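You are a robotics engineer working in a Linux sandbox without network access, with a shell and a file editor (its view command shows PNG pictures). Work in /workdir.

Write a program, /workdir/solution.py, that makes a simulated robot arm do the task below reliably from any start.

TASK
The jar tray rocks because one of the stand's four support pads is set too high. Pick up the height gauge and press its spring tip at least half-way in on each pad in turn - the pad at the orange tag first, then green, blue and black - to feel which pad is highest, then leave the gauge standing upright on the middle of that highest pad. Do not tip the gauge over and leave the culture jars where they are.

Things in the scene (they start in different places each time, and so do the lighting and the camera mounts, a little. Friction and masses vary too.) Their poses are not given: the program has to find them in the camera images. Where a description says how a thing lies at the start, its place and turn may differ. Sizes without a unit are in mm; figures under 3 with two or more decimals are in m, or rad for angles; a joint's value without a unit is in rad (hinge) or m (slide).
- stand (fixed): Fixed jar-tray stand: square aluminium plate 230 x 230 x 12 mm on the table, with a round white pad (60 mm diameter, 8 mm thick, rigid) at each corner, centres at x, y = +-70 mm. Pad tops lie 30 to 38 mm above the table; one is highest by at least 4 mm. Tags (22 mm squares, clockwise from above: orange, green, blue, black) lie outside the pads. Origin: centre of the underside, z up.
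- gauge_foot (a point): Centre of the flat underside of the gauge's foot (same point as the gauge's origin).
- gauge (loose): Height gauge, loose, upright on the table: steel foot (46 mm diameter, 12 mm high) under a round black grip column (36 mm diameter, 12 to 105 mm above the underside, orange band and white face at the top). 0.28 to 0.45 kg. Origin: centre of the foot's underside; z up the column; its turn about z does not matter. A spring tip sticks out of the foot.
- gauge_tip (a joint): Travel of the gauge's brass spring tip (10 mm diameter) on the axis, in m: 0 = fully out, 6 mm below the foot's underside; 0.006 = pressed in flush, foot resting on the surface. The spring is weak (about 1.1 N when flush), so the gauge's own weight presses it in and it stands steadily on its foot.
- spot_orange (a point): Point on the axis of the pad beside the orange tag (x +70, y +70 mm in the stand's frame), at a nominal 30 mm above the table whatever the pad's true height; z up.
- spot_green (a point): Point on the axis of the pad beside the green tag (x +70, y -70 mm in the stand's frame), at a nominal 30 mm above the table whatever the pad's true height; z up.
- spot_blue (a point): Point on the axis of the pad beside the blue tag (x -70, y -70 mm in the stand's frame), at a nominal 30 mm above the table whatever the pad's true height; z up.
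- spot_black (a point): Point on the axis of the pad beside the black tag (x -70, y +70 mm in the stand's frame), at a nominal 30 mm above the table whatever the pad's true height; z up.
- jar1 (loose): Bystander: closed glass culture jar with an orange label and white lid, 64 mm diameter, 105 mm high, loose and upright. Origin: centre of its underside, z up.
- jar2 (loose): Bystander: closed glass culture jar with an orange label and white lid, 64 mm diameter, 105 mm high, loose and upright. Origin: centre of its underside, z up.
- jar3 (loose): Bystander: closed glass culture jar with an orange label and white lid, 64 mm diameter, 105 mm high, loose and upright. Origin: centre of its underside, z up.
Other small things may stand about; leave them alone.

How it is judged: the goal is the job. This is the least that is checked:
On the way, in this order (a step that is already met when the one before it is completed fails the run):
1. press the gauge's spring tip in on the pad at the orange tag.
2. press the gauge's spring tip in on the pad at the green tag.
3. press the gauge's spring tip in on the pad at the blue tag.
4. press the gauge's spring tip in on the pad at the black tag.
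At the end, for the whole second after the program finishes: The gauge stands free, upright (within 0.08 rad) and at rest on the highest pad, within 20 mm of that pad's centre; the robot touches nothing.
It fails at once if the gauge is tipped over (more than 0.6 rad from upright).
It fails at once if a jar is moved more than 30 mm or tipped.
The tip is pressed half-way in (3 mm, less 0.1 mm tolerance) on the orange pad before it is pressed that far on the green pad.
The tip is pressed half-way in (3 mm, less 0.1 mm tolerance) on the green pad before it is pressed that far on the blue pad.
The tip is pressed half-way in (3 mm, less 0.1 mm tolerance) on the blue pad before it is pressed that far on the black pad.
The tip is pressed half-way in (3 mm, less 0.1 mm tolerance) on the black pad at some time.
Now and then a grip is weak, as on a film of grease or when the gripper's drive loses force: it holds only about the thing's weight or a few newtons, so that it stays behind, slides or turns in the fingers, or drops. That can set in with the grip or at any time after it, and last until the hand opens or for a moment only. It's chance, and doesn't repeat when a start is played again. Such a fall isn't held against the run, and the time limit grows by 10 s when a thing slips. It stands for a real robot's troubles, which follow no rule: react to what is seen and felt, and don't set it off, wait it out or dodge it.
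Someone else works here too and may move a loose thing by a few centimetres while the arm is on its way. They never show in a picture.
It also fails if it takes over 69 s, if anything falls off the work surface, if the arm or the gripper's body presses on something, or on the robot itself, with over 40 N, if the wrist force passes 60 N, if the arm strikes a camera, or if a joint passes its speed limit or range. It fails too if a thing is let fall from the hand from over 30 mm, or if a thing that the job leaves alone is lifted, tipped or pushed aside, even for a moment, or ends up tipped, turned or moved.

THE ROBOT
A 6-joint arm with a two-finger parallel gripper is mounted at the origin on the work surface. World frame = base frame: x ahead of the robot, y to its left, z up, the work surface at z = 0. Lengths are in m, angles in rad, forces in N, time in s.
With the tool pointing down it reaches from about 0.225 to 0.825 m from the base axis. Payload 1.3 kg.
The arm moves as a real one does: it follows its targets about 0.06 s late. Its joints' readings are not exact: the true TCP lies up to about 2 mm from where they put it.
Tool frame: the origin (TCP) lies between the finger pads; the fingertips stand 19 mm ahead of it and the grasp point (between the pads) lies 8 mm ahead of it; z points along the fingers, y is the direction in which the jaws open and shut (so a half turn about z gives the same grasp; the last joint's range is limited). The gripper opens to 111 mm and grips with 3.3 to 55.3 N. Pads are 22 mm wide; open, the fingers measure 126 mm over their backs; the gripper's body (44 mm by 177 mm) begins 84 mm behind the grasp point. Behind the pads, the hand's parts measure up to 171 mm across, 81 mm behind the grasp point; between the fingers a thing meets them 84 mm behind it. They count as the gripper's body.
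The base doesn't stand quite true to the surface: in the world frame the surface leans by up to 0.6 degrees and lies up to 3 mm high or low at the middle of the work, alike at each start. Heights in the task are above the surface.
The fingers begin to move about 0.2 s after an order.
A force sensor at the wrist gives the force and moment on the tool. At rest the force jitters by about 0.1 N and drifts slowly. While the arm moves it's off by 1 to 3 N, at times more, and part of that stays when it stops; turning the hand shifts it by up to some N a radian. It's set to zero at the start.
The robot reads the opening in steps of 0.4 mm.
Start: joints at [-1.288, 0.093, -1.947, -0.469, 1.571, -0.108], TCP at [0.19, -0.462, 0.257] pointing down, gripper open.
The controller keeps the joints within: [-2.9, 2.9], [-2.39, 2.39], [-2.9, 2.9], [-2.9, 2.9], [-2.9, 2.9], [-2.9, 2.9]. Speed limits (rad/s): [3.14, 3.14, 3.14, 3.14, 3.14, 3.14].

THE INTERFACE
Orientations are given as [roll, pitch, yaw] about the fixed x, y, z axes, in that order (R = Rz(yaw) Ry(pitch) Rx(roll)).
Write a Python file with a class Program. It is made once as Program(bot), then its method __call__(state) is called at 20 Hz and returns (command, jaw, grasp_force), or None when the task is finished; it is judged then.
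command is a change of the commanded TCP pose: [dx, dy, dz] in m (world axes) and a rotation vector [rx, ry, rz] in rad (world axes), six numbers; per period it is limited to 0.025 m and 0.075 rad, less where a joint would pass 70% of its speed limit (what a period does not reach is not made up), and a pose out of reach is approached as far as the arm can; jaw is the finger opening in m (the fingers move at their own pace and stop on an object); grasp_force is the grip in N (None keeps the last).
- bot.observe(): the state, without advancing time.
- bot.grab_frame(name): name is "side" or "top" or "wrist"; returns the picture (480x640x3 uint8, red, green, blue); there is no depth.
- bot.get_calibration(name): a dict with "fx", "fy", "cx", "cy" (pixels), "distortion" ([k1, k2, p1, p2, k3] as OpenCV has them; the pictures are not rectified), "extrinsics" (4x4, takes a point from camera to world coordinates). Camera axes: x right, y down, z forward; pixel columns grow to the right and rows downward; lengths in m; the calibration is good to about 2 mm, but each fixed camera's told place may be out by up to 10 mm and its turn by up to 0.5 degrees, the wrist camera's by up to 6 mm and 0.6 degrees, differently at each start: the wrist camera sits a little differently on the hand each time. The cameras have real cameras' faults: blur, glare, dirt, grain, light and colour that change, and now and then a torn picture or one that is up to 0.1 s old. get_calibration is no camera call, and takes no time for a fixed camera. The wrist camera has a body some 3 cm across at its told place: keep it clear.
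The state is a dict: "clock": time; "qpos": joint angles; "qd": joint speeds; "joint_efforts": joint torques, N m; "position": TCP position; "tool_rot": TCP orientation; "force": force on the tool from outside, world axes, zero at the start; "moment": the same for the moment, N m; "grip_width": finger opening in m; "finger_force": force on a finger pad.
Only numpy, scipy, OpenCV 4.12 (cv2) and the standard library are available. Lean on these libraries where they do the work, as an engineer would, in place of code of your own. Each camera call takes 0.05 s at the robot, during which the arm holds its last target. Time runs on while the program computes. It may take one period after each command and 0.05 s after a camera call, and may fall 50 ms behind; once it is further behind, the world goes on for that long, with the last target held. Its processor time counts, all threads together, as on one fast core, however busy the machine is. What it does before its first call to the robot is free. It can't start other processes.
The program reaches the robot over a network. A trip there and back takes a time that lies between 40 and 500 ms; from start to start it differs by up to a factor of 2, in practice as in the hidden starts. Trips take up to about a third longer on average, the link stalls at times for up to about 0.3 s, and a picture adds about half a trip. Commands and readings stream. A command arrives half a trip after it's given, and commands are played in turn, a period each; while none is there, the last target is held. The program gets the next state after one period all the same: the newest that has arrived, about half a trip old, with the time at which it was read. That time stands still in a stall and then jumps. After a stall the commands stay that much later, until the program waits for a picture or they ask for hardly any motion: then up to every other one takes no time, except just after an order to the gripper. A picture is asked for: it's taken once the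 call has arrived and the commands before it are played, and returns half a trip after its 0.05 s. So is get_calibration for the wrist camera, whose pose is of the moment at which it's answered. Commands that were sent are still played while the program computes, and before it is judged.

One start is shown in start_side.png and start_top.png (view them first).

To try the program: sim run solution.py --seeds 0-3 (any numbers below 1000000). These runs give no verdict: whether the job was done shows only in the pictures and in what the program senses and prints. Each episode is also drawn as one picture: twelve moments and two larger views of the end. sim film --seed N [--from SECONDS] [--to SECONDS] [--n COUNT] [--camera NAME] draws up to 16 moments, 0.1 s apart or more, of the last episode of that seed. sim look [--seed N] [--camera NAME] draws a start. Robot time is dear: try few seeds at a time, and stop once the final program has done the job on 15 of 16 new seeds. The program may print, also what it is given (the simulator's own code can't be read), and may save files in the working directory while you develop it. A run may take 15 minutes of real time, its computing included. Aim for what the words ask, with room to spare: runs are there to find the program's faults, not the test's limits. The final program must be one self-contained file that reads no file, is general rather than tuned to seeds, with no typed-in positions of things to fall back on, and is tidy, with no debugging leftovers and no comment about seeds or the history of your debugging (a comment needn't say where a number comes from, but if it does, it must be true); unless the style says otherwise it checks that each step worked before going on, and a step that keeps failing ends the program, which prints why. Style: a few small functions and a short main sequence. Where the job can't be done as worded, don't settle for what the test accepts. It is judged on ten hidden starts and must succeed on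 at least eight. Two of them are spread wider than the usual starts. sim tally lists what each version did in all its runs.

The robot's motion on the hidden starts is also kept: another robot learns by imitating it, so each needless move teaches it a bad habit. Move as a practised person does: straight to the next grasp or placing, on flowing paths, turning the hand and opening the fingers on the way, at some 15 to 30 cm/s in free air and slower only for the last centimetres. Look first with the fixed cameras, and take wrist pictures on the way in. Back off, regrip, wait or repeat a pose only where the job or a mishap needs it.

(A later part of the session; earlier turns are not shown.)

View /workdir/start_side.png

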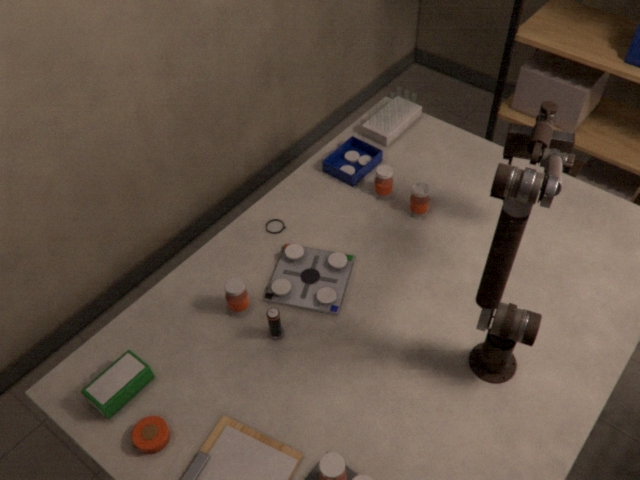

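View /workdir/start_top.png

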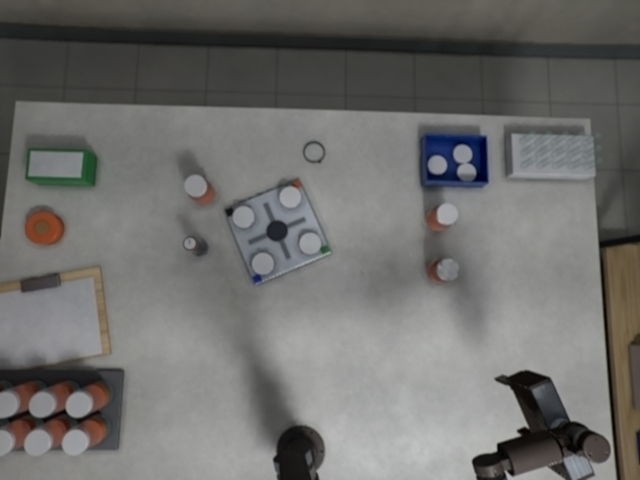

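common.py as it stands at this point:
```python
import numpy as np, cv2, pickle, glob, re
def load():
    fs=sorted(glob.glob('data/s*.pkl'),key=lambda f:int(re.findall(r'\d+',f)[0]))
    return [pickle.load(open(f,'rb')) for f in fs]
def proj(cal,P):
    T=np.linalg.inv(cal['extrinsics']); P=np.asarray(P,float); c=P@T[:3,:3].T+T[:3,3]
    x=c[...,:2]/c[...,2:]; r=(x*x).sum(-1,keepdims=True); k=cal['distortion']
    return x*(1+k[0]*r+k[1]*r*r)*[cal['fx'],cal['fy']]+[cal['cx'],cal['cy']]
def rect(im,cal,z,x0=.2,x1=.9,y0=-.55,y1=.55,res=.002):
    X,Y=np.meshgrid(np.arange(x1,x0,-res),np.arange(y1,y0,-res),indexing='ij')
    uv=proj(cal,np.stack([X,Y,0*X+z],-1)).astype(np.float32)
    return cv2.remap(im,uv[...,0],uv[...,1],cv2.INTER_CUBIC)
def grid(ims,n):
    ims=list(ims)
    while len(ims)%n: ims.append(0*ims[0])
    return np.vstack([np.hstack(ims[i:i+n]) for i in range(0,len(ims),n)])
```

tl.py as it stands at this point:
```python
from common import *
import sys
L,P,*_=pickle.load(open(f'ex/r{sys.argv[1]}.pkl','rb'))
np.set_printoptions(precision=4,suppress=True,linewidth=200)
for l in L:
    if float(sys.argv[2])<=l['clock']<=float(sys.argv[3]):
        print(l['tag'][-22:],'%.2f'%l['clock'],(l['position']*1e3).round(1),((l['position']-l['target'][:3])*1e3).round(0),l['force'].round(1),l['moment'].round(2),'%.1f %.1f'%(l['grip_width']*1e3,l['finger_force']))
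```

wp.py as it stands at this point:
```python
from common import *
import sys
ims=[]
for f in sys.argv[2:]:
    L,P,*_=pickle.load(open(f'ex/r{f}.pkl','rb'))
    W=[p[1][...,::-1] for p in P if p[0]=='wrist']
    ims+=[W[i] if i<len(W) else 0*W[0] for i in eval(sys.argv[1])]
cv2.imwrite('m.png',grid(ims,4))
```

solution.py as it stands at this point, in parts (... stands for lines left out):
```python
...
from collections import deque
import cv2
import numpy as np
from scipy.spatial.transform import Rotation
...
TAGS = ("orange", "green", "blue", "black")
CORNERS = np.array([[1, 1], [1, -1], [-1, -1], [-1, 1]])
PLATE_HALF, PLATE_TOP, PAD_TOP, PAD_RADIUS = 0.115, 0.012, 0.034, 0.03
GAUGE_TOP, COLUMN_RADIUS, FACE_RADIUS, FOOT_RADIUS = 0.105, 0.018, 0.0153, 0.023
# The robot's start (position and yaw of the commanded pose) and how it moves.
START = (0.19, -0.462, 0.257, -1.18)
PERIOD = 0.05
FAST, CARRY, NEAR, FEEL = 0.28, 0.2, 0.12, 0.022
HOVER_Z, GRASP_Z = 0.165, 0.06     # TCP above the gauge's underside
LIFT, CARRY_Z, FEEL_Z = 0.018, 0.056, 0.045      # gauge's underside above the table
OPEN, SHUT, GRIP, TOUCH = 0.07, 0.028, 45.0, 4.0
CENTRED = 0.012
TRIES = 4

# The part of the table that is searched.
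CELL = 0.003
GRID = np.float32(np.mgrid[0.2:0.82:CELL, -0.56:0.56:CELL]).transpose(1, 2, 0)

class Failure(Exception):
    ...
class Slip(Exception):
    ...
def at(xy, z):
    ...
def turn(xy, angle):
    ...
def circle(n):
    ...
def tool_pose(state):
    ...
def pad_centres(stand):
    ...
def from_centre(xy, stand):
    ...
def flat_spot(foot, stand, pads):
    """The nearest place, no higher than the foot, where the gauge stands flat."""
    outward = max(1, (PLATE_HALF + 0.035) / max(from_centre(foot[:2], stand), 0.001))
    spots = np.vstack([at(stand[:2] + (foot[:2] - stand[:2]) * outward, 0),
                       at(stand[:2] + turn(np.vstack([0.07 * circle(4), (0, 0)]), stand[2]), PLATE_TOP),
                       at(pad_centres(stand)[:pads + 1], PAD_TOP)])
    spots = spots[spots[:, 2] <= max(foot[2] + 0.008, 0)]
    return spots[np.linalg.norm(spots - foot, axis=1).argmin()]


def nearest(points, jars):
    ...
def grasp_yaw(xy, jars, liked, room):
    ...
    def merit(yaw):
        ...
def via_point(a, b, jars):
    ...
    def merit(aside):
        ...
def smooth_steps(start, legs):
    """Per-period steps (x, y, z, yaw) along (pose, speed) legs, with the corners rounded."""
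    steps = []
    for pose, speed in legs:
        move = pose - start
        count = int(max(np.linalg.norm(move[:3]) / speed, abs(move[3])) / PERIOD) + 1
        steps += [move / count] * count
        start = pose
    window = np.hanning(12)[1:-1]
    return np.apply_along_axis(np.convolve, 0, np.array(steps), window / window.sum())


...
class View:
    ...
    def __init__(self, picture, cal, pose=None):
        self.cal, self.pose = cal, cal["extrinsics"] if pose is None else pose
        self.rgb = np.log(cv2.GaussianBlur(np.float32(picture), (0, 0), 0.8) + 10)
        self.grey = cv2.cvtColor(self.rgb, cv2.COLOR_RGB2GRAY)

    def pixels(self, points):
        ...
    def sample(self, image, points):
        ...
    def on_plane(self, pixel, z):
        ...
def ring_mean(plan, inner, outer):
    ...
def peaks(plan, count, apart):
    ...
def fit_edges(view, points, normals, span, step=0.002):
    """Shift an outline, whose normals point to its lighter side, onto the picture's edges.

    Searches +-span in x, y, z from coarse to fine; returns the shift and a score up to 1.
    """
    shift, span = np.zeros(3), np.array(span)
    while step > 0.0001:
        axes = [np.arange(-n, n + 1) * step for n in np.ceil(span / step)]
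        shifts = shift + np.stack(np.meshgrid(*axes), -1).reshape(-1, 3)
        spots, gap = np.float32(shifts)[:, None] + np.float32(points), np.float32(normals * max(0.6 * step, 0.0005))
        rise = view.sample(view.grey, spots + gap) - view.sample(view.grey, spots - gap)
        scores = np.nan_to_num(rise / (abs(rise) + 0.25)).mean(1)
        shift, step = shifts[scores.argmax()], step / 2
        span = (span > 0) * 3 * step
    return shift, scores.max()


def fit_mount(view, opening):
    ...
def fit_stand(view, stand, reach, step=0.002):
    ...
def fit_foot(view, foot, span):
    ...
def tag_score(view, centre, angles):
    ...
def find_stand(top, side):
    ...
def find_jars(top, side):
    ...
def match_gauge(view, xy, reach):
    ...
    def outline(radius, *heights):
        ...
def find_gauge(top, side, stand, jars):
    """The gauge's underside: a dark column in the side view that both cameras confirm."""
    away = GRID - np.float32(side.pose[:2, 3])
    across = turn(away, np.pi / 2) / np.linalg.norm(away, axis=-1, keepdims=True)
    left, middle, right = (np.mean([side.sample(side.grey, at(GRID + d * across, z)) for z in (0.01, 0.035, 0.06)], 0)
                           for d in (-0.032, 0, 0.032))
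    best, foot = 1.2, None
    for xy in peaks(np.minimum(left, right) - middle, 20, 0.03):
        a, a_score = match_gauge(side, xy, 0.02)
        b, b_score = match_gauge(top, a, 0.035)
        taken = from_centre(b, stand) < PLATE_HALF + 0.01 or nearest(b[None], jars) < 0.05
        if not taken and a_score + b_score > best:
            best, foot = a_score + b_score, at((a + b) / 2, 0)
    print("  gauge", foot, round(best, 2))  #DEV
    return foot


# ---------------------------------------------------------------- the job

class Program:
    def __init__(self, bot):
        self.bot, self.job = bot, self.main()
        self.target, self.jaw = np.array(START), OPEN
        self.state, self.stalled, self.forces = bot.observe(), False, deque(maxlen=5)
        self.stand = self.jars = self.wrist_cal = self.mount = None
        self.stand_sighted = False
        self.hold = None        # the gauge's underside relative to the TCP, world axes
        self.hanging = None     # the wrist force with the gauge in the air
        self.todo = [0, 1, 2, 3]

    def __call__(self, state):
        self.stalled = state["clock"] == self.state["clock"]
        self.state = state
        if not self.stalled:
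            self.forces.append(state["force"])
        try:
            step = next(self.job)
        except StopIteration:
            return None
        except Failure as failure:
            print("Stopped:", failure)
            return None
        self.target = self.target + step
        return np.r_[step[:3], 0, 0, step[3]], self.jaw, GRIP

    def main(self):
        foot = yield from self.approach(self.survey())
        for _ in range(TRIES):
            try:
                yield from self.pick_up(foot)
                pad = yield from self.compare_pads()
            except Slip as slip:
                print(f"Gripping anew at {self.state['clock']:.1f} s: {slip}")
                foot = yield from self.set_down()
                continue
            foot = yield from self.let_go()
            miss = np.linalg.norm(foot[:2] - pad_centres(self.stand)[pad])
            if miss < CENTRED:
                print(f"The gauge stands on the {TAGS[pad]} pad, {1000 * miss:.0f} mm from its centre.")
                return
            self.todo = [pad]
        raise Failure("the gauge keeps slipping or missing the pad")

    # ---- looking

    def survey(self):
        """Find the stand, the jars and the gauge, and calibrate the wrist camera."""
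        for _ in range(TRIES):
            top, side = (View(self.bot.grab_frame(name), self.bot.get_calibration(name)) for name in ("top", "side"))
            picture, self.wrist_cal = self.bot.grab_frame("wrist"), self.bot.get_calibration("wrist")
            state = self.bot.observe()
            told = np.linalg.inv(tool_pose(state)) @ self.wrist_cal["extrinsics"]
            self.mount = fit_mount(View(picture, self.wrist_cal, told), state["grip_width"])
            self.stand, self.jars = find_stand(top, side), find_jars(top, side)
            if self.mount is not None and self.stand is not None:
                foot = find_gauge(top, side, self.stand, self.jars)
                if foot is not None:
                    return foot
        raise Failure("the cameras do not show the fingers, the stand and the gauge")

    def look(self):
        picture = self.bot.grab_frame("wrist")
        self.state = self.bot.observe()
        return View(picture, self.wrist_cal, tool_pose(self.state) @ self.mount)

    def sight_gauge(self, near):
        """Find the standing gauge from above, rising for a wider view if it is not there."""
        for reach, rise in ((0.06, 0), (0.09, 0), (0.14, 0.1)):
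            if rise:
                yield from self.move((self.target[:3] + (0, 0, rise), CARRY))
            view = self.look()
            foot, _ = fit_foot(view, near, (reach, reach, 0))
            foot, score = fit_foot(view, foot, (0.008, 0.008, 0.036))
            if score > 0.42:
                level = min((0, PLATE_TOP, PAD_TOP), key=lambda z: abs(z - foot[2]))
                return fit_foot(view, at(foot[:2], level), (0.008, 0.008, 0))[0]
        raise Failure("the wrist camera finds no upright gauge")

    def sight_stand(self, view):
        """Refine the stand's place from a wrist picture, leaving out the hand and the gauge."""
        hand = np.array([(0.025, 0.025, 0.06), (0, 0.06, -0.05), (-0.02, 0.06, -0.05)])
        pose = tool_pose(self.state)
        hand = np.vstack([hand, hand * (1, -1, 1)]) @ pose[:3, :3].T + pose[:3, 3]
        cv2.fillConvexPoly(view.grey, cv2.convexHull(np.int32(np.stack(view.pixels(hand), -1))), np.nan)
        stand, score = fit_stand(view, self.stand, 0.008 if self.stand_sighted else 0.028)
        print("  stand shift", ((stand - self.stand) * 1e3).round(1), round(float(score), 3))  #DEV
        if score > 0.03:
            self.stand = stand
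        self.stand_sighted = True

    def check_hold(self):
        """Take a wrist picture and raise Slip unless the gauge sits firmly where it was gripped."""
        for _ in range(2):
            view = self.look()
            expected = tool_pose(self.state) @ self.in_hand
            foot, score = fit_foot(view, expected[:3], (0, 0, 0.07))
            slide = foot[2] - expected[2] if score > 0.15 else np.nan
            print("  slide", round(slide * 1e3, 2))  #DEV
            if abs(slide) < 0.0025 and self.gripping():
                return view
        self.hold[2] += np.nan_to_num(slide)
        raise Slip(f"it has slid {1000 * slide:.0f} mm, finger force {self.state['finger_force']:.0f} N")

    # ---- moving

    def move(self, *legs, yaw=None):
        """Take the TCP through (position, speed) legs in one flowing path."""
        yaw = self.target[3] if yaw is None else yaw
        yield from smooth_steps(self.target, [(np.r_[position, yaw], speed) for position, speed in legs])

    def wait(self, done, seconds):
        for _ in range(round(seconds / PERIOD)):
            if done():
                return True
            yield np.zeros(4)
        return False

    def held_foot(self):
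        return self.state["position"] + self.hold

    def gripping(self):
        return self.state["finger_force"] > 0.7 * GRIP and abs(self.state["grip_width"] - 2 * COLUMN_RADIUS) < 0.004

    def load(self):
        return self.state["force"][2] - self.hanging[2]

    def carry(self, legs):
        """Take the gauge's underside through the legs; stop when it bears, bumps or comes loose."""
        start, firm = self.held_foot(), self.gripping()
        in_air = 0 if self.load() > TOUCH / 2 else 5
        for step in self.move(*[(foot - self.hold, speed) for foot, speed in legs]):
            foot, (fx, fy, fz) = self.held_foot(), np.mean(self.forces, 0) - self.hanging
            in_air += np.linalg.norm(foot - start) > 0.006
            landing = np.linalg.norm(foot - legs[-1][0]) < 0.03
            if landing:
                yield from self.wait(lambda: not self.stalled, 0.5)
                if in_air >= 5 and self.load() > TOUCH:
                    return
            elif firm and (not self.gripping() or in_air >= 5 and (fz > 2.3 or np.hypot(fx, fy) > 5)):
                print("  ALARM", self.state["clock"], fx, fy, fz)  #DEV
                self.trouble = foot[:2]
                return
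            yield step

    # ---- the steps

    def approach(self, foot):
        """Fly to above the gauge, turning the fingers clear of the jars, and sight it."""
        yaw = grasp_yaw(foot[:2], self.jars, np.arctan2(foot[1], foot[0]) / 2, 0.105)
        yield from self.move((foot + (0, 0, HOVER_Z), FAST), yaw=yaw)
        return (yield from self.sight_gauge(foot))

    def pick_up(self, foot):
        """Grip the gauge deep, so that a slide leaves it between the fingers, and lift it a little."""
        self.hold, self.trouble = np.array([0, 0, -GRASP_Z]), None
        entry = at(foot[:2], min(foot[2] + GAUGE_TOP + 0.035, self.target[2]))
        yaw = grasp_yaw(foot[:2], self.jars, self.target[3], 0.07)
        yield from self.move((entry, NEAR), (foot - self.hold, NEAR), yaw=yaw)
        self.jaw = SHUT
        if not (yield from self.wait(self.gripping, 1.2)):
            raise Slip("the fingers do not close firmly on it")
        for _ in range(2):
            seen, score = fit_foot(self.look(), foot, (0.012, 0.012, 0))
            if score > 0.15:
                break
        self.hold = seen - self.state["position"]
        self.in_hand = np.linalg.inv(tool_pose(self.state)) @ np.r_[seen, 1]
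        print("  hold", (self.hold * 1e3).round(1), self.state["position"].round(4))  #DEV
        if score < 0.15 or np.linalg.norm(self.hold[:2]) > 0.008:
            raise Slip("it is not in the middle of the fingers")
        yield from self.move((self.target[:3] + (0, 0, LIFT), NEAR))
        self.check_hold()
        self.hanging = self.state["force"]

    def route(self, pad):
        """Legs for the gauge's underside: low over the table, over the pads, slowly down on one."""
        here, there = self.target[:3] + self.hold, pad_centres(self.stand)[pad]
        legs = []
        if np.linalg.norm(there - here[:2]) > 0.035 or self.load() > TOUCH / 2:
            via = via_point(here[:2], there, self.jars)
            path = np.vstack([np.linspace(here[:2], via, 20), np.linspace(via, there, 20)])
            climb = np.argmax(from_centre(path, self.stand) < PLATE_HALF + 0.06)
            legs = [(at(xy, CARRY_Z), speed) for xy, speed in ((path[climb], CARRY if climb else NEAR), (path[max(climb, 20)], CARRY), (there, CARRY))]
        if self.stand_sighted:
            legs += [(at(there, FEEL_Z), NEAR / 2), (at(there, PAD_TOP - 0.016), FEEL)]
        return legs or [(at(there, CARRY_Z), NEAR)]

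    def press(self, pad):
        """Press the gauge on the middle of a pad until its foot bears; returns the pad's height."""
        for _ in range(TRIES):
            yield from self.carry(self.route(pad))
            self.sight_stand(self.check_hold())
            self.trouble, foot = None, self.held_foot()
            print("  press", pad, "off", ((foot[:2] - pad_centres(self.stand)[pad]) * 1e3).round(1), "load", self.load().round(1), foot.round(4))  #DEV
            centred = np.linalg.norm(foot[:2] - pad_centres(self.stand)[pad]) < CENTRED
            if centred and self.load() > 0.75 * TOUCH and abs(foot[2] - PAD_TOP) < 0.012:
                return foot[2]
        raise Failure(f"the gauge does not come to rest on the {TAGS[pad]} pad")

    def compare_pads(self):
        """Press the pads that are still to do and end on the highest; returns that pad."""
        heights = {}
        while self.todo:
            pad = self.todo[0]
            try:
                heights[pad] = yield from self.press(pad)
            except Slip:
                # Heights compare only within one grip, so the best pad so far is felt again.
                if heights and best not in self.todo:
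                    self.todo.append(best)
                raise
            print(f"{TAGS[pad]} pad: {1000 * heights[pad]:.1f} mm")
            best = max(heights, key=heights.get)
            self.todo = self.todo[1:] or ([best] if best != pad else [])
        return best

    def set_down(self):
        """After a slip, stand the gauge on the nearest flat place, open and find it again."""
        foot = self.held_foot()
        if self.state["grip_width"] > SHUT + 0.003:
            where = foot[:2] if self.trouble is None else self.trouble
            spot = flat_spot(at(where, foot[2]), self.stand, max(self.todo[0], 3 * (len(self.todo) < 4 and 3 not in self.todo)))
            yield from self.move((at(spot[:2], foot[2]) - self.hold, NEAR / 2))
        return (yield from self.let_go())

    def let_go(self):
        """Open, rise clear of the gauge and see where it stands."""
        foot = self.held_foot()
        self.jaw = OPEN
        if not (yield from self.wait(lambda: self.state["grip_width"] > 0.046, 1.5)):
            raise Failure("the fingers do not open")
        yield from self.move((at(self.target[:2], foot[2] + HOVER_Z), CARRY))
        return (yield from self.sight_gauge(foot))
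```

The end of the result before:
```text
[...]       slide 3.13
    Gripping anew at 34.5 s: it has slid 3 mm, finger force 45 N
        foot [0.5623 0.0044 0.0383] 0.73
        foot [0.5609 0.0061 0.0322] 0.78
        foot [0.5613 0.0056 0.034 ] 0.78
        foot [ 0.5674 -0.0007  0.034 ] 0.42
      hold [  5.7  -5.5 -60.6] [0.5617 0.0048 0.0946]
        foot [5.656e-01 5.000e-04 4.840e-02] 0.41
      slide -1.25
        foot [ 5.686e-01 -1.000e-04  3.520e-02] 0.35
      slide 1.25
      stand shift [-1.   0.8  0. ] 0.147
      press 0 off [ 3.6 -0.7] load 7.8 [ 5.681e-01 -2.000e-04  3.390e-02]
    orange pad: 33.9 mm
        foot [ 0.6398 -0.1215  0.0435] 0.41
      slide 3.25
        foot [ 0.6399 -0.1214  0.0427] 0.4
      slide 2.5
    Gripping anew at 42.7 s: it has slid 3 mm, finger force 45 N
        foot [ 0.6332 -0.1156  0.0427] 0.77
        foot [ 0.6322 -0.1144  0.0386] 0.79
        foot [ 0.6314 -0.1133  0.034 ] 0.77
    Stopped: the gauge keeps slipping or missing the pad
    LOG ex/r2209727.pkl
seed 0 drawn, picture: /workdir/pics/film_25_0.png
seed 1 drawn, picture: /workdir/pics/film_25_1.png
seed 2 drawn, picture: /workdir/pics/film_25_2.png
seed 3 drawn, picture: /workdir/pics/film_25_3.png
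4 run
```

```bash
cd /workdir; cat > t4.py <<'E'
from common import *
import sys, solution as S
L,P,cal,mount,stand=pickle.load(open('ex/r2209727.pkl','rb'))
W=[p for p in P if p[0]=='wrist']
ims=[]
for i,(_,im,_,st) in enumerate(W):
    if st['grip_width']>.04: continue
    v=S.View(im,cal,np.diag([1,-1,-1,1.])@mount)
    f,sc=S.fit_foot(v,np.array([0,0,-.0605]),(.012,.012,0))
    o=((im/255)**.6*255).astype(np.uint8)
    for c,col in ((f,(0,255,0)),(np.array([0,0,-.0605]),(0,0,255))):
      for u,w in zip(*v.pixels(c+S.at(S.FACE_RADIUS*S.circle(40),.105))): cv2.circle(o,(int(u),int(w)),1,col)
    ims.append(cv2.resize(o[260:480,160:420,::-1],None,fx=1.5,fy=1.5))
cv2.imwrite('m.png',grid(ims[:20],5))
E
python3 t4.py | head -20
```

View /workdir/m.png

```text
    foot [-0.0075 -0.0001 -0.0605] 0.41
    foot [-0.0078 -0.0001 -0.0605] 0.39
    foot [-0.0079 -0.0004 -0.0605] 0.42
    foot [-0.0074  0.     -0.0605] 0.42
    foot [-0.0071 -0.0002 -0.0605] 0.45
    foot [ 0.0011 -0.0009 -0.0605] 0.35
    foot [ 0.0004  0.     -0.0605] 0.6
    foot [-0.0001  0.0001 -0.0605] 0.57
    foot [ 0.0006  0.0002 -0.0605] 0.62
    foot [ 0.0008  0.0001 -0.0605] 0.61
    foot [ 0.0006  0.0001 -0.0605] 0.6
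    foot [ 0.0004  0.0002 -0.0605] 0.59
    foot [ 0.0074 -0.0023 -0.0605] 0.45
    foot [ 0.0074 -0.0023 -0.0605] 0.44
    foot [ 0.0076 -0.0023 -0.0605] 0.45
    foot [ 0.008  -0.0021 -0.0605] 0.44
    foot [ 0.0081 -0.0023 -0.0605] 0.46
    foot [ 0.0078 -0.0023 -0.0605] 0.42
    foot [ 0.0078 -0.0023 -0.0605] 0.45
    foot [ 0.0078 -0.0018 -0.0605] 0.42
```

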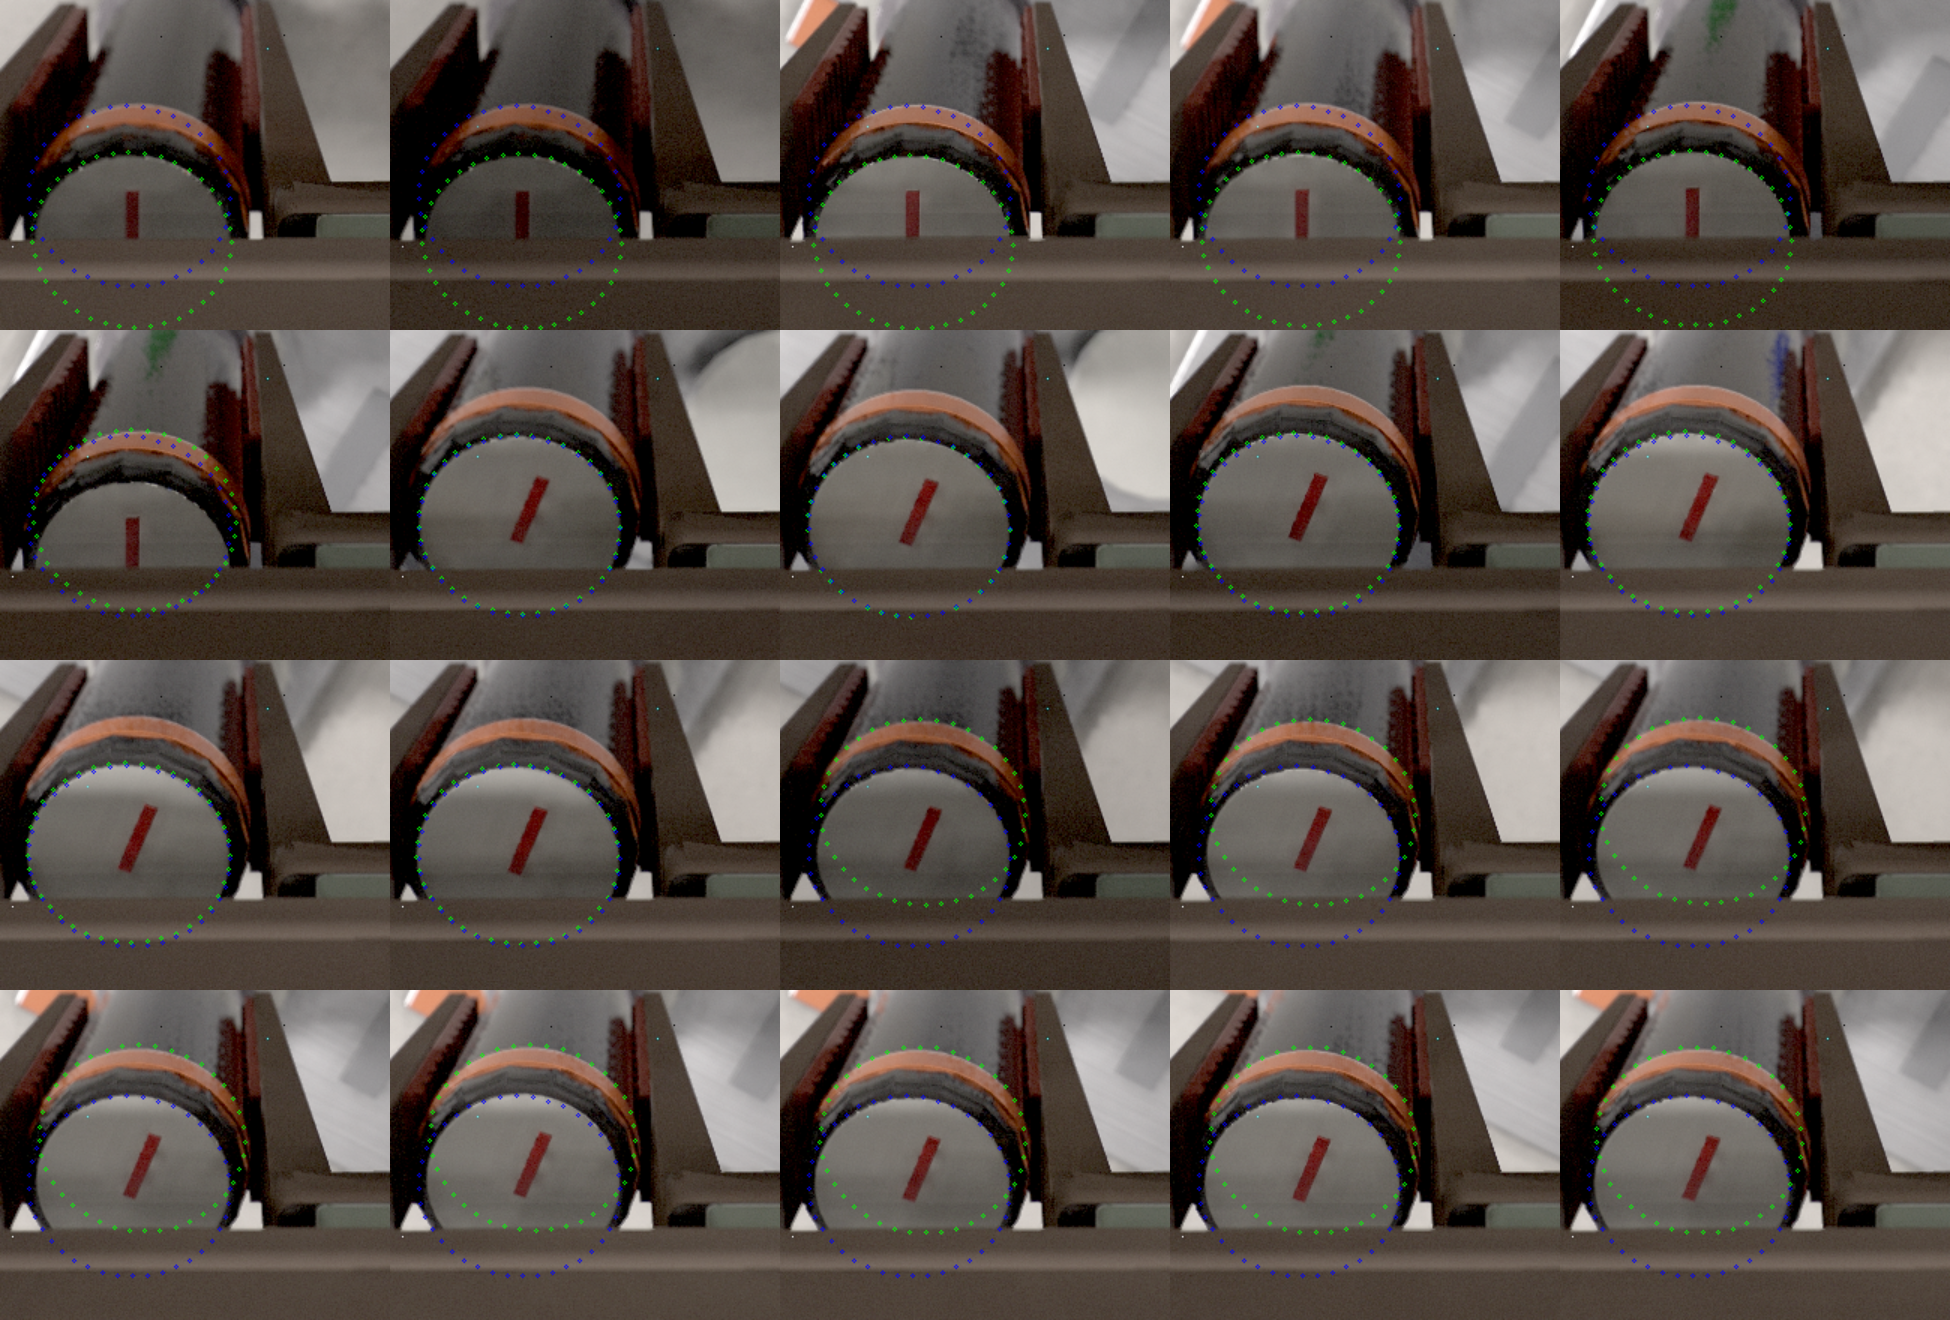

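```bash
cd /workdir; python3 tl.py 2209727 3.3 6.6; python3 -c "
from common import *
import solution as S
np.set_printoptions(precision=4,suppress=True)
L,P,cal,mount,stand=pickle.load(open('ex/r2209727.pkl','rb'))
print(mount)
for p in P[:6]: print(p[0],p[3]['clock'],p[3]['position'],p[3]['tool_rot'],p[3]['qd'])
"; python3 wp.py 0,1,2,3 2209727
```

View /workdir/m.png

```text
approach/move 3.33 [532.7 145.  182.2] [-25. -40.   3.] [ 0.3 -1.  -0. ] [0.02 0.01 0.  ] 69.9 0.0
approach/move 3.38 [540.8 159.  180.5] [-23. -38.   3.] [-1.3 -1.  -1.3] [0.03 0.   0.01] 69.9 0.0
approach/move 3.43 [547.8 170.9 179. ] [-23. -38.   3.] [-2.2  0.4 -0. ] [ 0.03  0.   -0.01] 69.9 0.0
approach/move 3.48 [554.7 182.9 177.5] [-23. -38.   3.] [-0.6  0.9 -0.1] [ 0.03 -0.01  0.01] 69.9 0.0
approach/move 3.53 [561.6 194.9 176. ] [-23. -38.   3.] [-1.   1.4 -1.1] [ 0.04 -0.01 -0.  ] 69.9 0.0
approach/move 3.58 [568.6 206.8 174.5] [-23. -38.   3.] [-1.6  0.3 -0.5] [ 0.04 -0.   -0.  ] 69.9 0.0
approach/move 3.63 [575.6 218.7 173. ] [-23. -38.   3.] [ 0.5 -0.4 -1.2] [ 0.03 -0.   -0.01] 69.9 0.0
approach/move 3.68 [582.5 230.6 171.5] [-22. -38.   3.] [ 0.2  0.6 -0.1] [ 0.03  0.   -0.  ] 69.9 0.0
approach/move 3.73 [589.5 242.5 170. ] [-21. -36.   2.] [-0.  -0.1  0.4] [ 0.04 -0.01  0.  ] 69.9 0.0
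approach/move 3.78 [596.3 254.3 168.5] [-19. -32.   2.] [ 1.   0.2 -0.1] [ 0.05 -0.01 -0.01] 69.9 0.0
approach/move 3.83 [602.5 265.6 167.1] [-16. -27.   1.] [ 0.8  1.5 -1.2] [ 0.05 -0.03  0.01] 69.9 0.0
approach/move 3.88 [607.8 276.  165.7] [-13. -21.   0.] [-0.1  1.1 -0.9] [ 0.04 -0.02 -0.  ] 69.9 0.0
approach/move 3.92 [611.3 283.7 164.8] [-11. -15.  -0.] [1.4 1.3 0.2] [ 0.05 -0.05  0.01] 69.9 0.0
approach/move 3.98 [614.2 293.1 163.8] [-8. -6. -1.] [ 0.9 -0.4 -0.4] [ 0.07 -0.05 -0.  ] 69.9 0.0
approach/move 4.03 [615.  299.8 163.3] [-7.  0. -2.] [ 0.   1.  -1.1] [ 0.16  0.04 -0.01] 69.9 0.0
pick_up/move 4.08 [616.5 302.1 163.3] [-6.  2. -2.] [-0.8  1.4 -0.8] [ 0.12  0.01 -0.  ] 69.9 0.0
pick_up/move 4.24 [622.3 296.8 164.9] [-0. -3.  0.] [ 0.2  0.2 -1.1] [ 0.04  0.   -0.01] 69.9 0.0
pick_up/move 4.29 [623.5 295.  165.1] [ 1. -6.  1.] [ 0.6 -0.1 -0.6] [0.04 0.01 0.  ] 69.9 0.0
pick_up/move 4.34 [624.1 294.1 165.1] [ 2. -8.  2.] [ 0.  -2.1 -1.7] [-0.09 -0.01 -0.01] 69.9 0.0
pick_up/move 4.38 [623.  297.3 165. ] [ 2. -6.  4.] [-0.7 -0.2 -0.7] [ 0.04  0.01 -0.01] 69.9 0.0
pick_up/move 4.44 [622.7 298.2 164.2] [ 2. -8.  5.] [-0.7  0.1 -0.4] [ 0.03  0.01 -0.01] 69.9 0.0
pick_up/move 4.49 [622.6 298.3 162.8] [  3. -11.   7.] [-0.6  0.4 -0.6] [ 0.03  0.02 -0.  ] 69.9 0.0
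pick_up/move 4.54 [622.9 299.3 161.2] [  5. -14.   9.] [-0.6  0.2 -1. ] [0.02 0.01 0.01] 69.9 0.0
pick_up/move 4.59 [622.9 301.9 159.3] [  6. -15.  11.] [ 0.6 -0.6 -0.2] [-0.02 -0.02  0.  ] 69.9 0.0
pick_up/move 4.64 [621.9 306.4 156.8] [  6. -14.  12.] [-0.8  1.  -0.6] [0.01 0.   0.  ] 69.9 0.0
pick_up/move 4.69 [620.7 311.6 153.8] [  5. -11.  13.] [ 0.1  0.1 -0.4] [ 0.03  0.01 -0.01] 69.9 0.0
pick_up/move 4.73 [619.7 315.8 151.2] [ 5. -9. 15.] [ 0.1  0.6 -1.5] [0.03 0.02 0.01] 69.9 0.0
pick_up/move 4.79 [618.6 321.5 147.5] [ 4. -5. 17.] [ 0.3  0.  -1.3] [ 0.03 -0.01  0.  ] 69.9 0.0
pick_up/move 4.84 [617.2 325.8 143.5] [ 3. -1. 18.] [-0.5  1.1 -2. ] [ 0.04 -0.    0.  ] 69.9 0.0
pick_up/move 4.89 [615.6 328.9 138.3] [ 1.  2. 18.] [-0.3  1.6 -1.1] [ 0.04  0.01 -0.02] 69.9 0.0
pick_up/move 4.94 [614.  331.1 132.4] [-0.  4. 18.] [-1.4  0.4 -1.5] [ 0.04  0.01 -0.02] 69.9 0.0
pick_up/move 4.99 [612.5 333.2 126.4] [-2.  6. 18.] [-1.   0.3 -1.5] [ 0.03  0.01 -0.01] 69.9 0.0
pick_up/move 5.04 [611.9 333.7 120.5] [-2.  7. 18.] [-0.2  1.  -1.5] [ 0.08  0.04 -0.01] 69.9 0.0
pick_up/move 5.09 [612.9 331.5 114.6] [-1.  4. 17.] [-0.2 -0.8 -0.9] [0.03 0.01 0.  ] 69.9 0.0
pick_up/move 5.14 [613.9 329.1 108.7] [-0.  2. 17.] [-0.1  0.2 -0.8] [ 0.02 -0.01 -0.  ] 69.9 0.0
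pick_up/move 5.19 [614.9 327.  102.8] [ 1. -0. 17.] [-0.4  0.3 -0.4] [ 0.03  0.   -0.01] 69.9 0.0
pick_up/move 5.24 [615.8 325.1  97.1] [ 2. -2. 17.] [ 0.3 -1.4  0. ] [ 0.04 -0.02  0.01] 69.9 0.0
pick_up/move 5.29 [616.7 323.   91.3] [ 2. -4. 17.] [ 1.2 -2.1 -1.8] [-0.16 -0.06  0.01] 69.9 0.0
pick_up/move 5.34 [615.5 325.5  85.6] [ 1. -2. 16.] [-0.3  0.1 -0.6] [ 0.04 -0.01  0.01] 69.9 0.0
pick_up/move 5.38 [614.6 327.1  80.8] [ 0.  0. 15.] [ 0.7  0.4 -0.5] [ 0.04 -0.   -0.01] 69.9 0.0
pick_up/move 5.44 [614.3 327.2  74.5] [ 0.  0. 11.] [-0.1 -0.  -0.4] [ 0.05 -0.   -0.02] 69.9 0.0
pick_up/move 5.49 [614.1 327.4  69.7] [-0.  0.  8.] [ 0.2 -0.  -1.7] [0.05 0.01 0.01] 69.9 0.0
pick_up/move 5.54 [613.9 327.5  65.8] [-0.  0.  5.] [ 0.4  0.3 -2.4] [ 0.04  0.   -0.01] 69.9 0.0
pick_up/move 5.58 [614.  327.2  63.4] [-0.  0.  3.] [ 0.   0.2 -1.4] [0.04 0.   0.01] 69.9 0.0
pick_up/move 5.64 [614.3 327.   61.4] [ 0. -0.  1.] [-0.  -0.1 -1.3] [ 0.04  0.   -0.01] 69.9 0.0
pick_up/wait 5.69 [614.6 326.7  60.7] [ 0. -0.  1.] [-0.3  0.3 -1. ] [0.04 0.02 0.01] 69.9 0.0
pick_up/wait 5.74 [614.9 326.5  60.6] [ 1. -1.  1.] [-0.1  0.4 -0.8] [0.05 0.   0.  ] 69.9 0.0
pick_up/wait 5.79 [615.2 326.2  60.8] [ 1. -1.  1.] [-0.1  0.1 -1. ] [0.03 0.01 0.01] 69.9 0.0
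pick_up/wait 5.84 [615.4 325.9  60.8] [ 1. -1.  1.] [-0.2 -0.  -0.9] [ 0.02  0.01 -0.01] 69.9 0.0
pick_up/wait 5.89 [615.5 325.5  60.7] [ 1. -2.  1.] [-0.3  0.4 -1.1] [0.03 0.01 0.01] 69.9 0.0
pick_up/wait 5.94 [615.7 325.1  60.7] [ 2. -2.  1.] [ 0.   0.5 -1.1] [ 0.02  0.01 -0.  ] 69.9 0.0
pick_up/wait 5.99 [615.8 325.   60.8] [ 2. -2.  1.] [-0.3  0.3 -1. ] [ 0.03 -0.   -0.02] 65.6 0.0
pick_up/wait 6.04 [615.7 325.   60.7] [ 2. -2.  1.] [-0.3  0.1 -1. ] [ 0.04  0.01 -0.01] 59.1 0.0
pick_up/wait 6.09 [615.8 324.9  60.7] [ 2. -2.  1.] [-0.1  0.2 -1.1] [ 0.03 -0.    0.01] 51.3 0.0
pick_up/wait 6.14 [615.8 325.   60.8] [ 2. -2.  1.] [-0.2  0.3 -1. ] [0.05 0.01 0.  ] 43.6 0.0
pick_up/wait 6.19 [615.8 325.3  60.8] [ 2. -2.  1.] [-1.7  1.6  2.2] [-0.18  0.36 -0.01] 35.9 3.1
pick_up/move 6.24 [615.7 325.3  60.8] [ 1. -2.  1.] [-0.2  0.3 -1.4] [ 0.02 -0.01 -0.01] 35.1 45.0
pick_up/move 6.41 [615.7 325.3  60.8] [ 1. -2.  0.] [ 0.2  0.5 -1. ] [ 0.05 -0.02  0.01] 35.1 45.0
pick_up/move 6.46 [615.7 325.3  60.8] [ 1. -2. -0.] [ 0.2  0.3 -0.9] [ 0.03 -0.02 -0.  ] 35.1 45.0
pick_up/move 6.51 [615.6 325.3  60.8] [ 1. -2. -2.] [ 0.3  0.2 -0.9] [ 0.06 -0.06 -0.01] 35.1 45.0
pick_up/move 6.56 [615.6 325.4  60.8] [ 1. -2. -4.] [ 0.3  0.3 -1. ] [ 0.07 -0.05 -0.02] 35.1 45.0
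[[ 0.0007 -0.9732 -0.2298  0.0645]
 [ 1.      0.0006  0.0002  0.0159]
 [-0.     -0.2298  0.9732 -0.1437]
 [ 0.      0.      0.      1.    ]]
top 0.1 [ 0.1913 -0.4568  0.2458] [-3.1327  0.0317 -1.1774] [-0.0027 -0.0024  0.0039 -0.0073  0.0093 -0.    ]
side 0.2083 [ 0.1916 -0.4574  0.2469] [-3.1331  0.0283 -1.1772] [ 0.0019  0.0369 -0.046   0.0584 -0.0009 -0.001 ]
wrist 0.325 [ 0.1918 -0.458   0.2479] [-3.1333  0.0255 -1.1772] [ 0.0026  0.0131 -0.0211  0.0226 -0.0014  0.0011]
wrist 4.1917 [0.621  0.2984 0.1646] [ 3.1379  0.0005 -0.5618] [-0.0555  0.0074  0.0349  0.0016 -0.0263 -0.0019]
wrist 6.3583 [0.6157 0.3253 0.0608] [ 3.1414 -0.0019 -0.5643] [ 0.0006 -0.0005 -0.0015 -0.0006 -0.0005 -0.0004]
wrist 7.125 [0.6125 0.3255 0.0745] [ 3.1339  0.0027 -0.5614] [-0.0001 -0.0178  0.0219  0.0009  0.0077 -0.0019]
```

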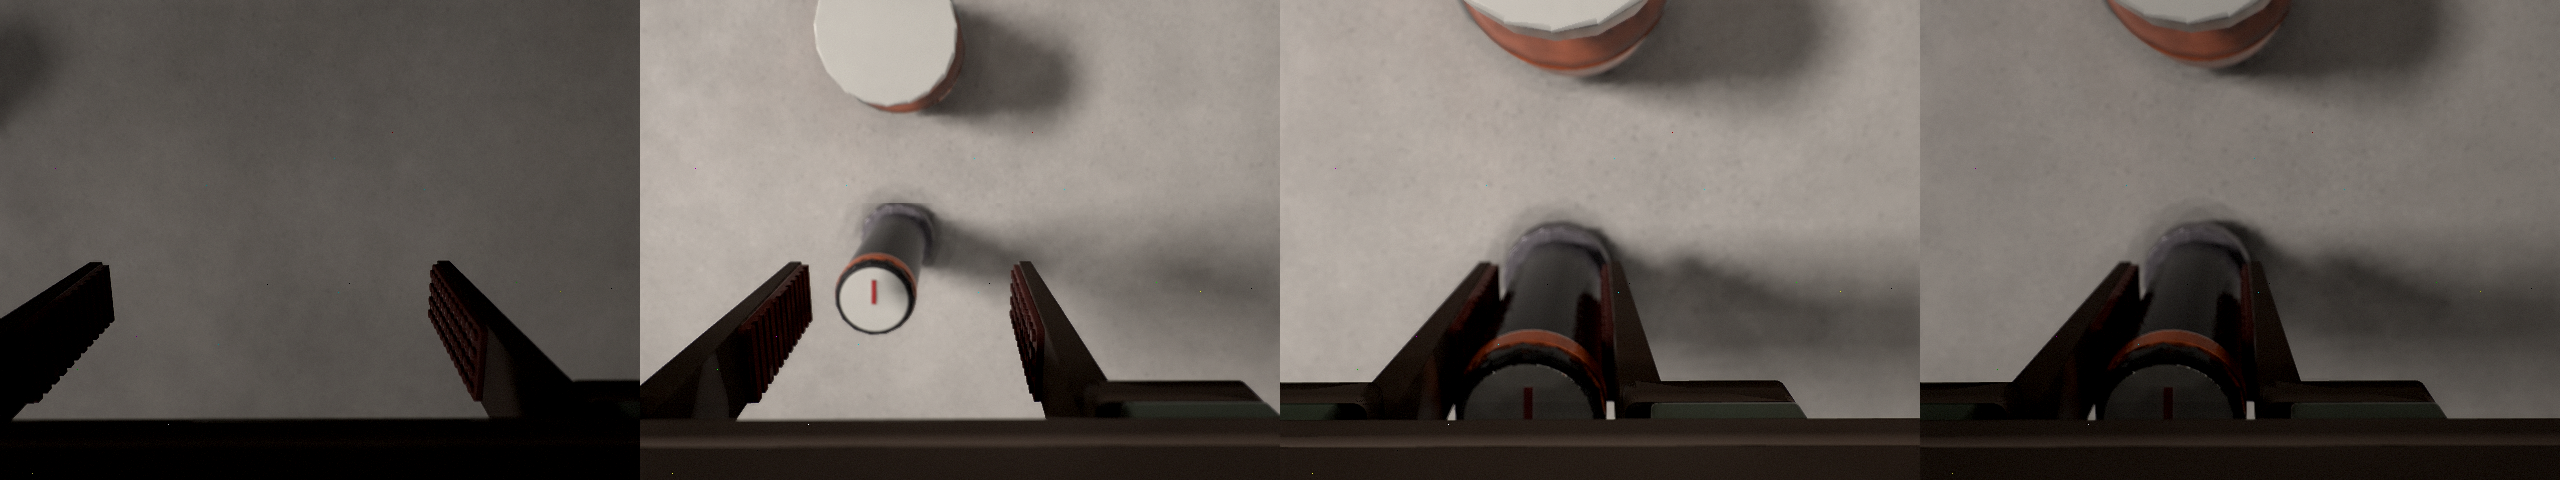

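```bash
cd /workdir; python3 - <<'E'
s=open('solution.py').read()
def rep(a,b):
    global s
    assert a in s,a
    s=s.replace(a,b)
def fn(start,end,new):
    global s
    a=s.index(start); b=s.index(end,a+5); s=s[:a]+new+s[b:]
rep("        self.grey = cv2.cvtColor(self.rgb, cv2.COLOR_RGB2GRAY)\n","""        self.grey = cv2.cvtColor(self.rgb, cv2.COLOR_RGB2GRAY)
        self.white = np.minimum.reduce(cv2.split(self.rgb))     # dark wherever there is a strong colour
""")
rep("view.sample(view.grey, spots + gap) - view.sample(view.grey, spots - gap)","view.sample(view.white, spots + gap) - view.sample(view.white, spots - gap)")
rep("cv2.fillConvexPoly(view.grey,","cv2.fillConvexPoly(view.white,")
rep("np.hanning(12)","np.hanning(14)")
rep("""        self.hanging = None     # the wrist force with the gauge in the air
        self.todo = [0, 1, 2, 3]
""","""        self.face = None        # the gauge's face in the tool frame
        self.hanging = None     # the wrist force with the gauge in the air
        self.trouble = None     # where the hand was when a carry was broken off
        self.todo, self.pressed = [0, 1, 2, 3], set()
""")
rep("""            expected = tool_pose(self.state) @ self.in_hand
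            foot, score = fit_foot(view, expected[:3], (0, 0, 0.07))
""","""            expected = (tool_pose(self.state) @ self.face)[:3] - (0, 0, GAUGE_TOP)
            foot, score = fit_foot(view, expected, (0, 0, 0.07))
""")
fn("    def move(self","    def wait(",'''    def move(self, *legs, yaw=None):
        """The steps that take the TCP through (position, speed) legs in one flowing path."""
        yaw = self.target[3] if yaw is None else yaw
        return smooth_steps(self.target, [(np.r_[position, yaw], speed) for position, speed in legs])

''')
fn("    def carry(self","    # ---- the steps",'''    def carry(self, legs):
        """Take the gauge's underside through the legs; stop when it bears, bumps or comes loose."""
        start, in_air = self.held_foot(), 0 if self.load() > TOUCH / 2 else self.forces.maxlen
        for step in self.move(*[(foot - self.hold, speed) for foot, speed in legs]):
            foot, change = self.held_foot(), np.mean(self.forces, 0) - self.hanging
            in_air += np.linalg.norm(foot - start) > 0.006
            free = in_air >= self.forces.maxlen
            if np.linalg.norm(foot[:2] - legs[-1][0][:2]) < 0.02:
                yield from self.wait(lambda: not self.stalled, 0.5)
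                if free and self.load() > TOUCH:
                    return
            elif not self.gripping() or free and (change[2] > LIGHTER or np.hypot(*change[:2]) > BUMP):
                print("  ALARM", self.state["clock"], change.round(1))  #DEV
                self.trouble = foot[:2]
                return
            yield step

''')
rep("CENTRED = 0.012","LIGHTER, BUMP = 2.3, 5.0\nCENTRED = 0.012")
rep("""        yield from self.move((foot + (0, 0, HOVER_Z), FAST), yaw=yaw)
""","""        hover = foot + (0, 0, HOVER_Z)
        yield from self.move((hover + (0, 0, 0.025), FAST), (hover, NEAR / 2), yaw=yaw)
""")
rep("""        yield from self.move((entry, NEAR), (foot - self.hold, NEAR), yaw=yaw)
        self.jaw = SHUT
""","""        steps = self.move((entry, NEAR), (foot - self.hold, NEAR), yaw=yaw)
        yield from steps[:-5]
        self.jaw = SHUT     # the fingers start late and meet the gauge once the hand is there
        yield from steps[-5:]
""")
rep("self.in_hand = np.linalg.inv(tool_pose(self.state)) @ np.r_[seen, 1]","self.face = np.linalg.inv(tool_pose(self.state)) @ np.r_[seen + (0, 0, GAUGE_TOP), 1]\n        self.hanging = self.state[\"force\"]")
rep("""        self.hold, self.trouble = np.array([0, 0, -GRASP_Z]), None
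""","""        self.hold, self.trouble, self.hanging = np.array([0, 0, -GRASP_Z]), None, self.state["force"]
""")
rep("""\n        self.hanging = self.state["force"]
        print""","\n        print")
fn("    def route(self","    def press(",'''    def route(self, pad):
        """Legs for the gauge's underside: low over the table, across the stand, slowly down on a pad."""
        here, there = (self.target[:3] + self.hold)[:2], pad_centres(self.stand)[pad]
        legs = []
        if np.linalg.norm(there - here) > 0.035 or self.load() > TOUCH / 2 or self.held_foot()[2] < FEEL_Z:
            via = via_point(here, there, self.jars)
            path = np.vstack([np.linspace(here, via, 20), np.linspace(via, there, 20)])
            climbed = np.argmax(from_centre(path, self.stand) < PLATE_HALF + 0.06)
            legs = [(at(path[climbed], CARRY_Z), CARRY if climbed else NEAR),
                    (at(path[max(climbed, 20)], CARRY_Z), CARRY), (at(there, CARRY_Z), CARRY)]
        if not self.stand_sighted:
            return legs + [(at(there, CARRY_Z - 0.005), FEEL)]
        return legs + [(at(there, FEEL_Z), NEAR / 2), (at(there, PAD_TOP - 0.016), FEEL)]

''')
rep("""            print(f"{TAGS[pad]} pad""","""            self.pressed.add(pad)
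            print(f"{TAGS[pad]} pad""")
fn("    def set_down(self","    def let_go(",'''    def set_down(self):
        """After a slip, stand the gauge on the nearest flat place, open and find it again."""
        if self.state["grip_width"] > SHUT + 0.003:
            foot = self.target[:3] + self.hold
            where = foot if self.trouble is None else at(self.trouble, foot[2])
            spot = flat_spot(where, self.stand, [self.todo[0], *self.pressed])
            print("  set down", foot.round(3), where.round(3), spot.round(3))  #DEV
            if np.linalg.norm(spot[:2] - foot[:2]) > CENTRED:
                yield from self.move((at(spot[:2], foot[2]) - self.hold, NEAR))
            if self.load() < TOUCH:
                foot = self.target[:3] + self.hold
                yield from self.carry([(at(foot[:2], spot[2] - 0.012), 1.5 * FEEL)])
        return (yield from self.let_go())

''')
rep("pad_centres(stand)[:pads + 1]","pad_centres(stand)[pads]")
open('solution.py','w').write(s)
E
cat > t5.py <<'E'
from common import *
import sys,io,contextlib, solution as S
for f in sorted(glob.glob('ex/r*.pkl')):
    L,P,cal,mount,stand=pickle.load(open(f,'rb')); out=[]; ref=None
    for n,im,_,st in P:
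        if n!='wrist': continue
        if not .03<st['grip_width']<.04: ref=None; continue
        v=S.View(im,cal,np.diag([1,-1,-1,1.])@mount)
        with contextlib.redirect_stdout(io.StringIO()):
            if ref is None:
                ref,sc=S.fit_foot(v,np.array([0,0,-.06]),(.012,.012,0)); out.append('| %.1f %.1f (%.2f):'%(ref[0]*1e3,ref[1]*1e3,sc))
            else:
                p,sc=S.fit_foot(v,ref,(0,0,.07)); out.append('%.1f(%.2f)'%((p-ref)[2]*1e3,sc))
    print(f[3:],*out)
E
python3 t5.py
```

```text
r2207377.pkl | -6.6 0.1 (0.43): 0.5(0.44) -0.4(0.45) -0.4(0.44) -0.3(0.42) 0.4(0.41) -0.4(0.45)
r2207390.pkl | -2.5 0.1 (0.48):
r2207402.pkl | -4.4 0.4 (0.40): -0.8(0.45) -1.6(0.49) -1.1(0.47) -1.0(0.47) -1.1(0.48) -1.1(0.50)
r2207403.pkl | -3.0 1.0 (0.50): -0.1(0.49) 0.0(0.50) -0.6(0.50) -0.6(0.50) -0.6(0.51) -0.6(0.51)
r2209486.pkl | -1.1 0.4 (0.50): -0.3(0.51) 0.0(0.50) -0.4(0.52) -0.3(0.53) -0.6(0.55) -0.6(0.54) -0.8(0.55) -1.0(0.54)
r2209494.pkl | -2.4 0.5 (0.50): -0.1(0.47) -0.6(0.45) -1.0(0.51) -0.9(0.47) -1.1(0.50) -0.8(0.52) -1.1(0.50)
r2209496.pkl | -1.0 -0.2 (0.51): 0.0(0.51) 0.0(0.51) -0.5(0.53) -0.5(0.52) -0.3(0.50) -0.3(0.52) -0.3(0.53) -0.4(0.49)
r2209727.pkl | -7.1 -0.4 (0.40): 0.9(0.37) 0.3(0.42) -0.3(0.41) -0.5(0.46) -0.6(0.40) | 0.8 -0.1 (0.58): 1.5(0.55) -0.3(0.61) -0.3(0.61) -0.3(0.58) 0.1(0.56) | -0.1 -1.0 (0.39): -0.4(0.39) -1.1(0.38) -1.3(0.41) -1.6(0.43) | 0.2 -0.5 (0.52): -0.6(0.55) -0.8(0.55) -0.9(0.55) -1.5(0.58)
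```

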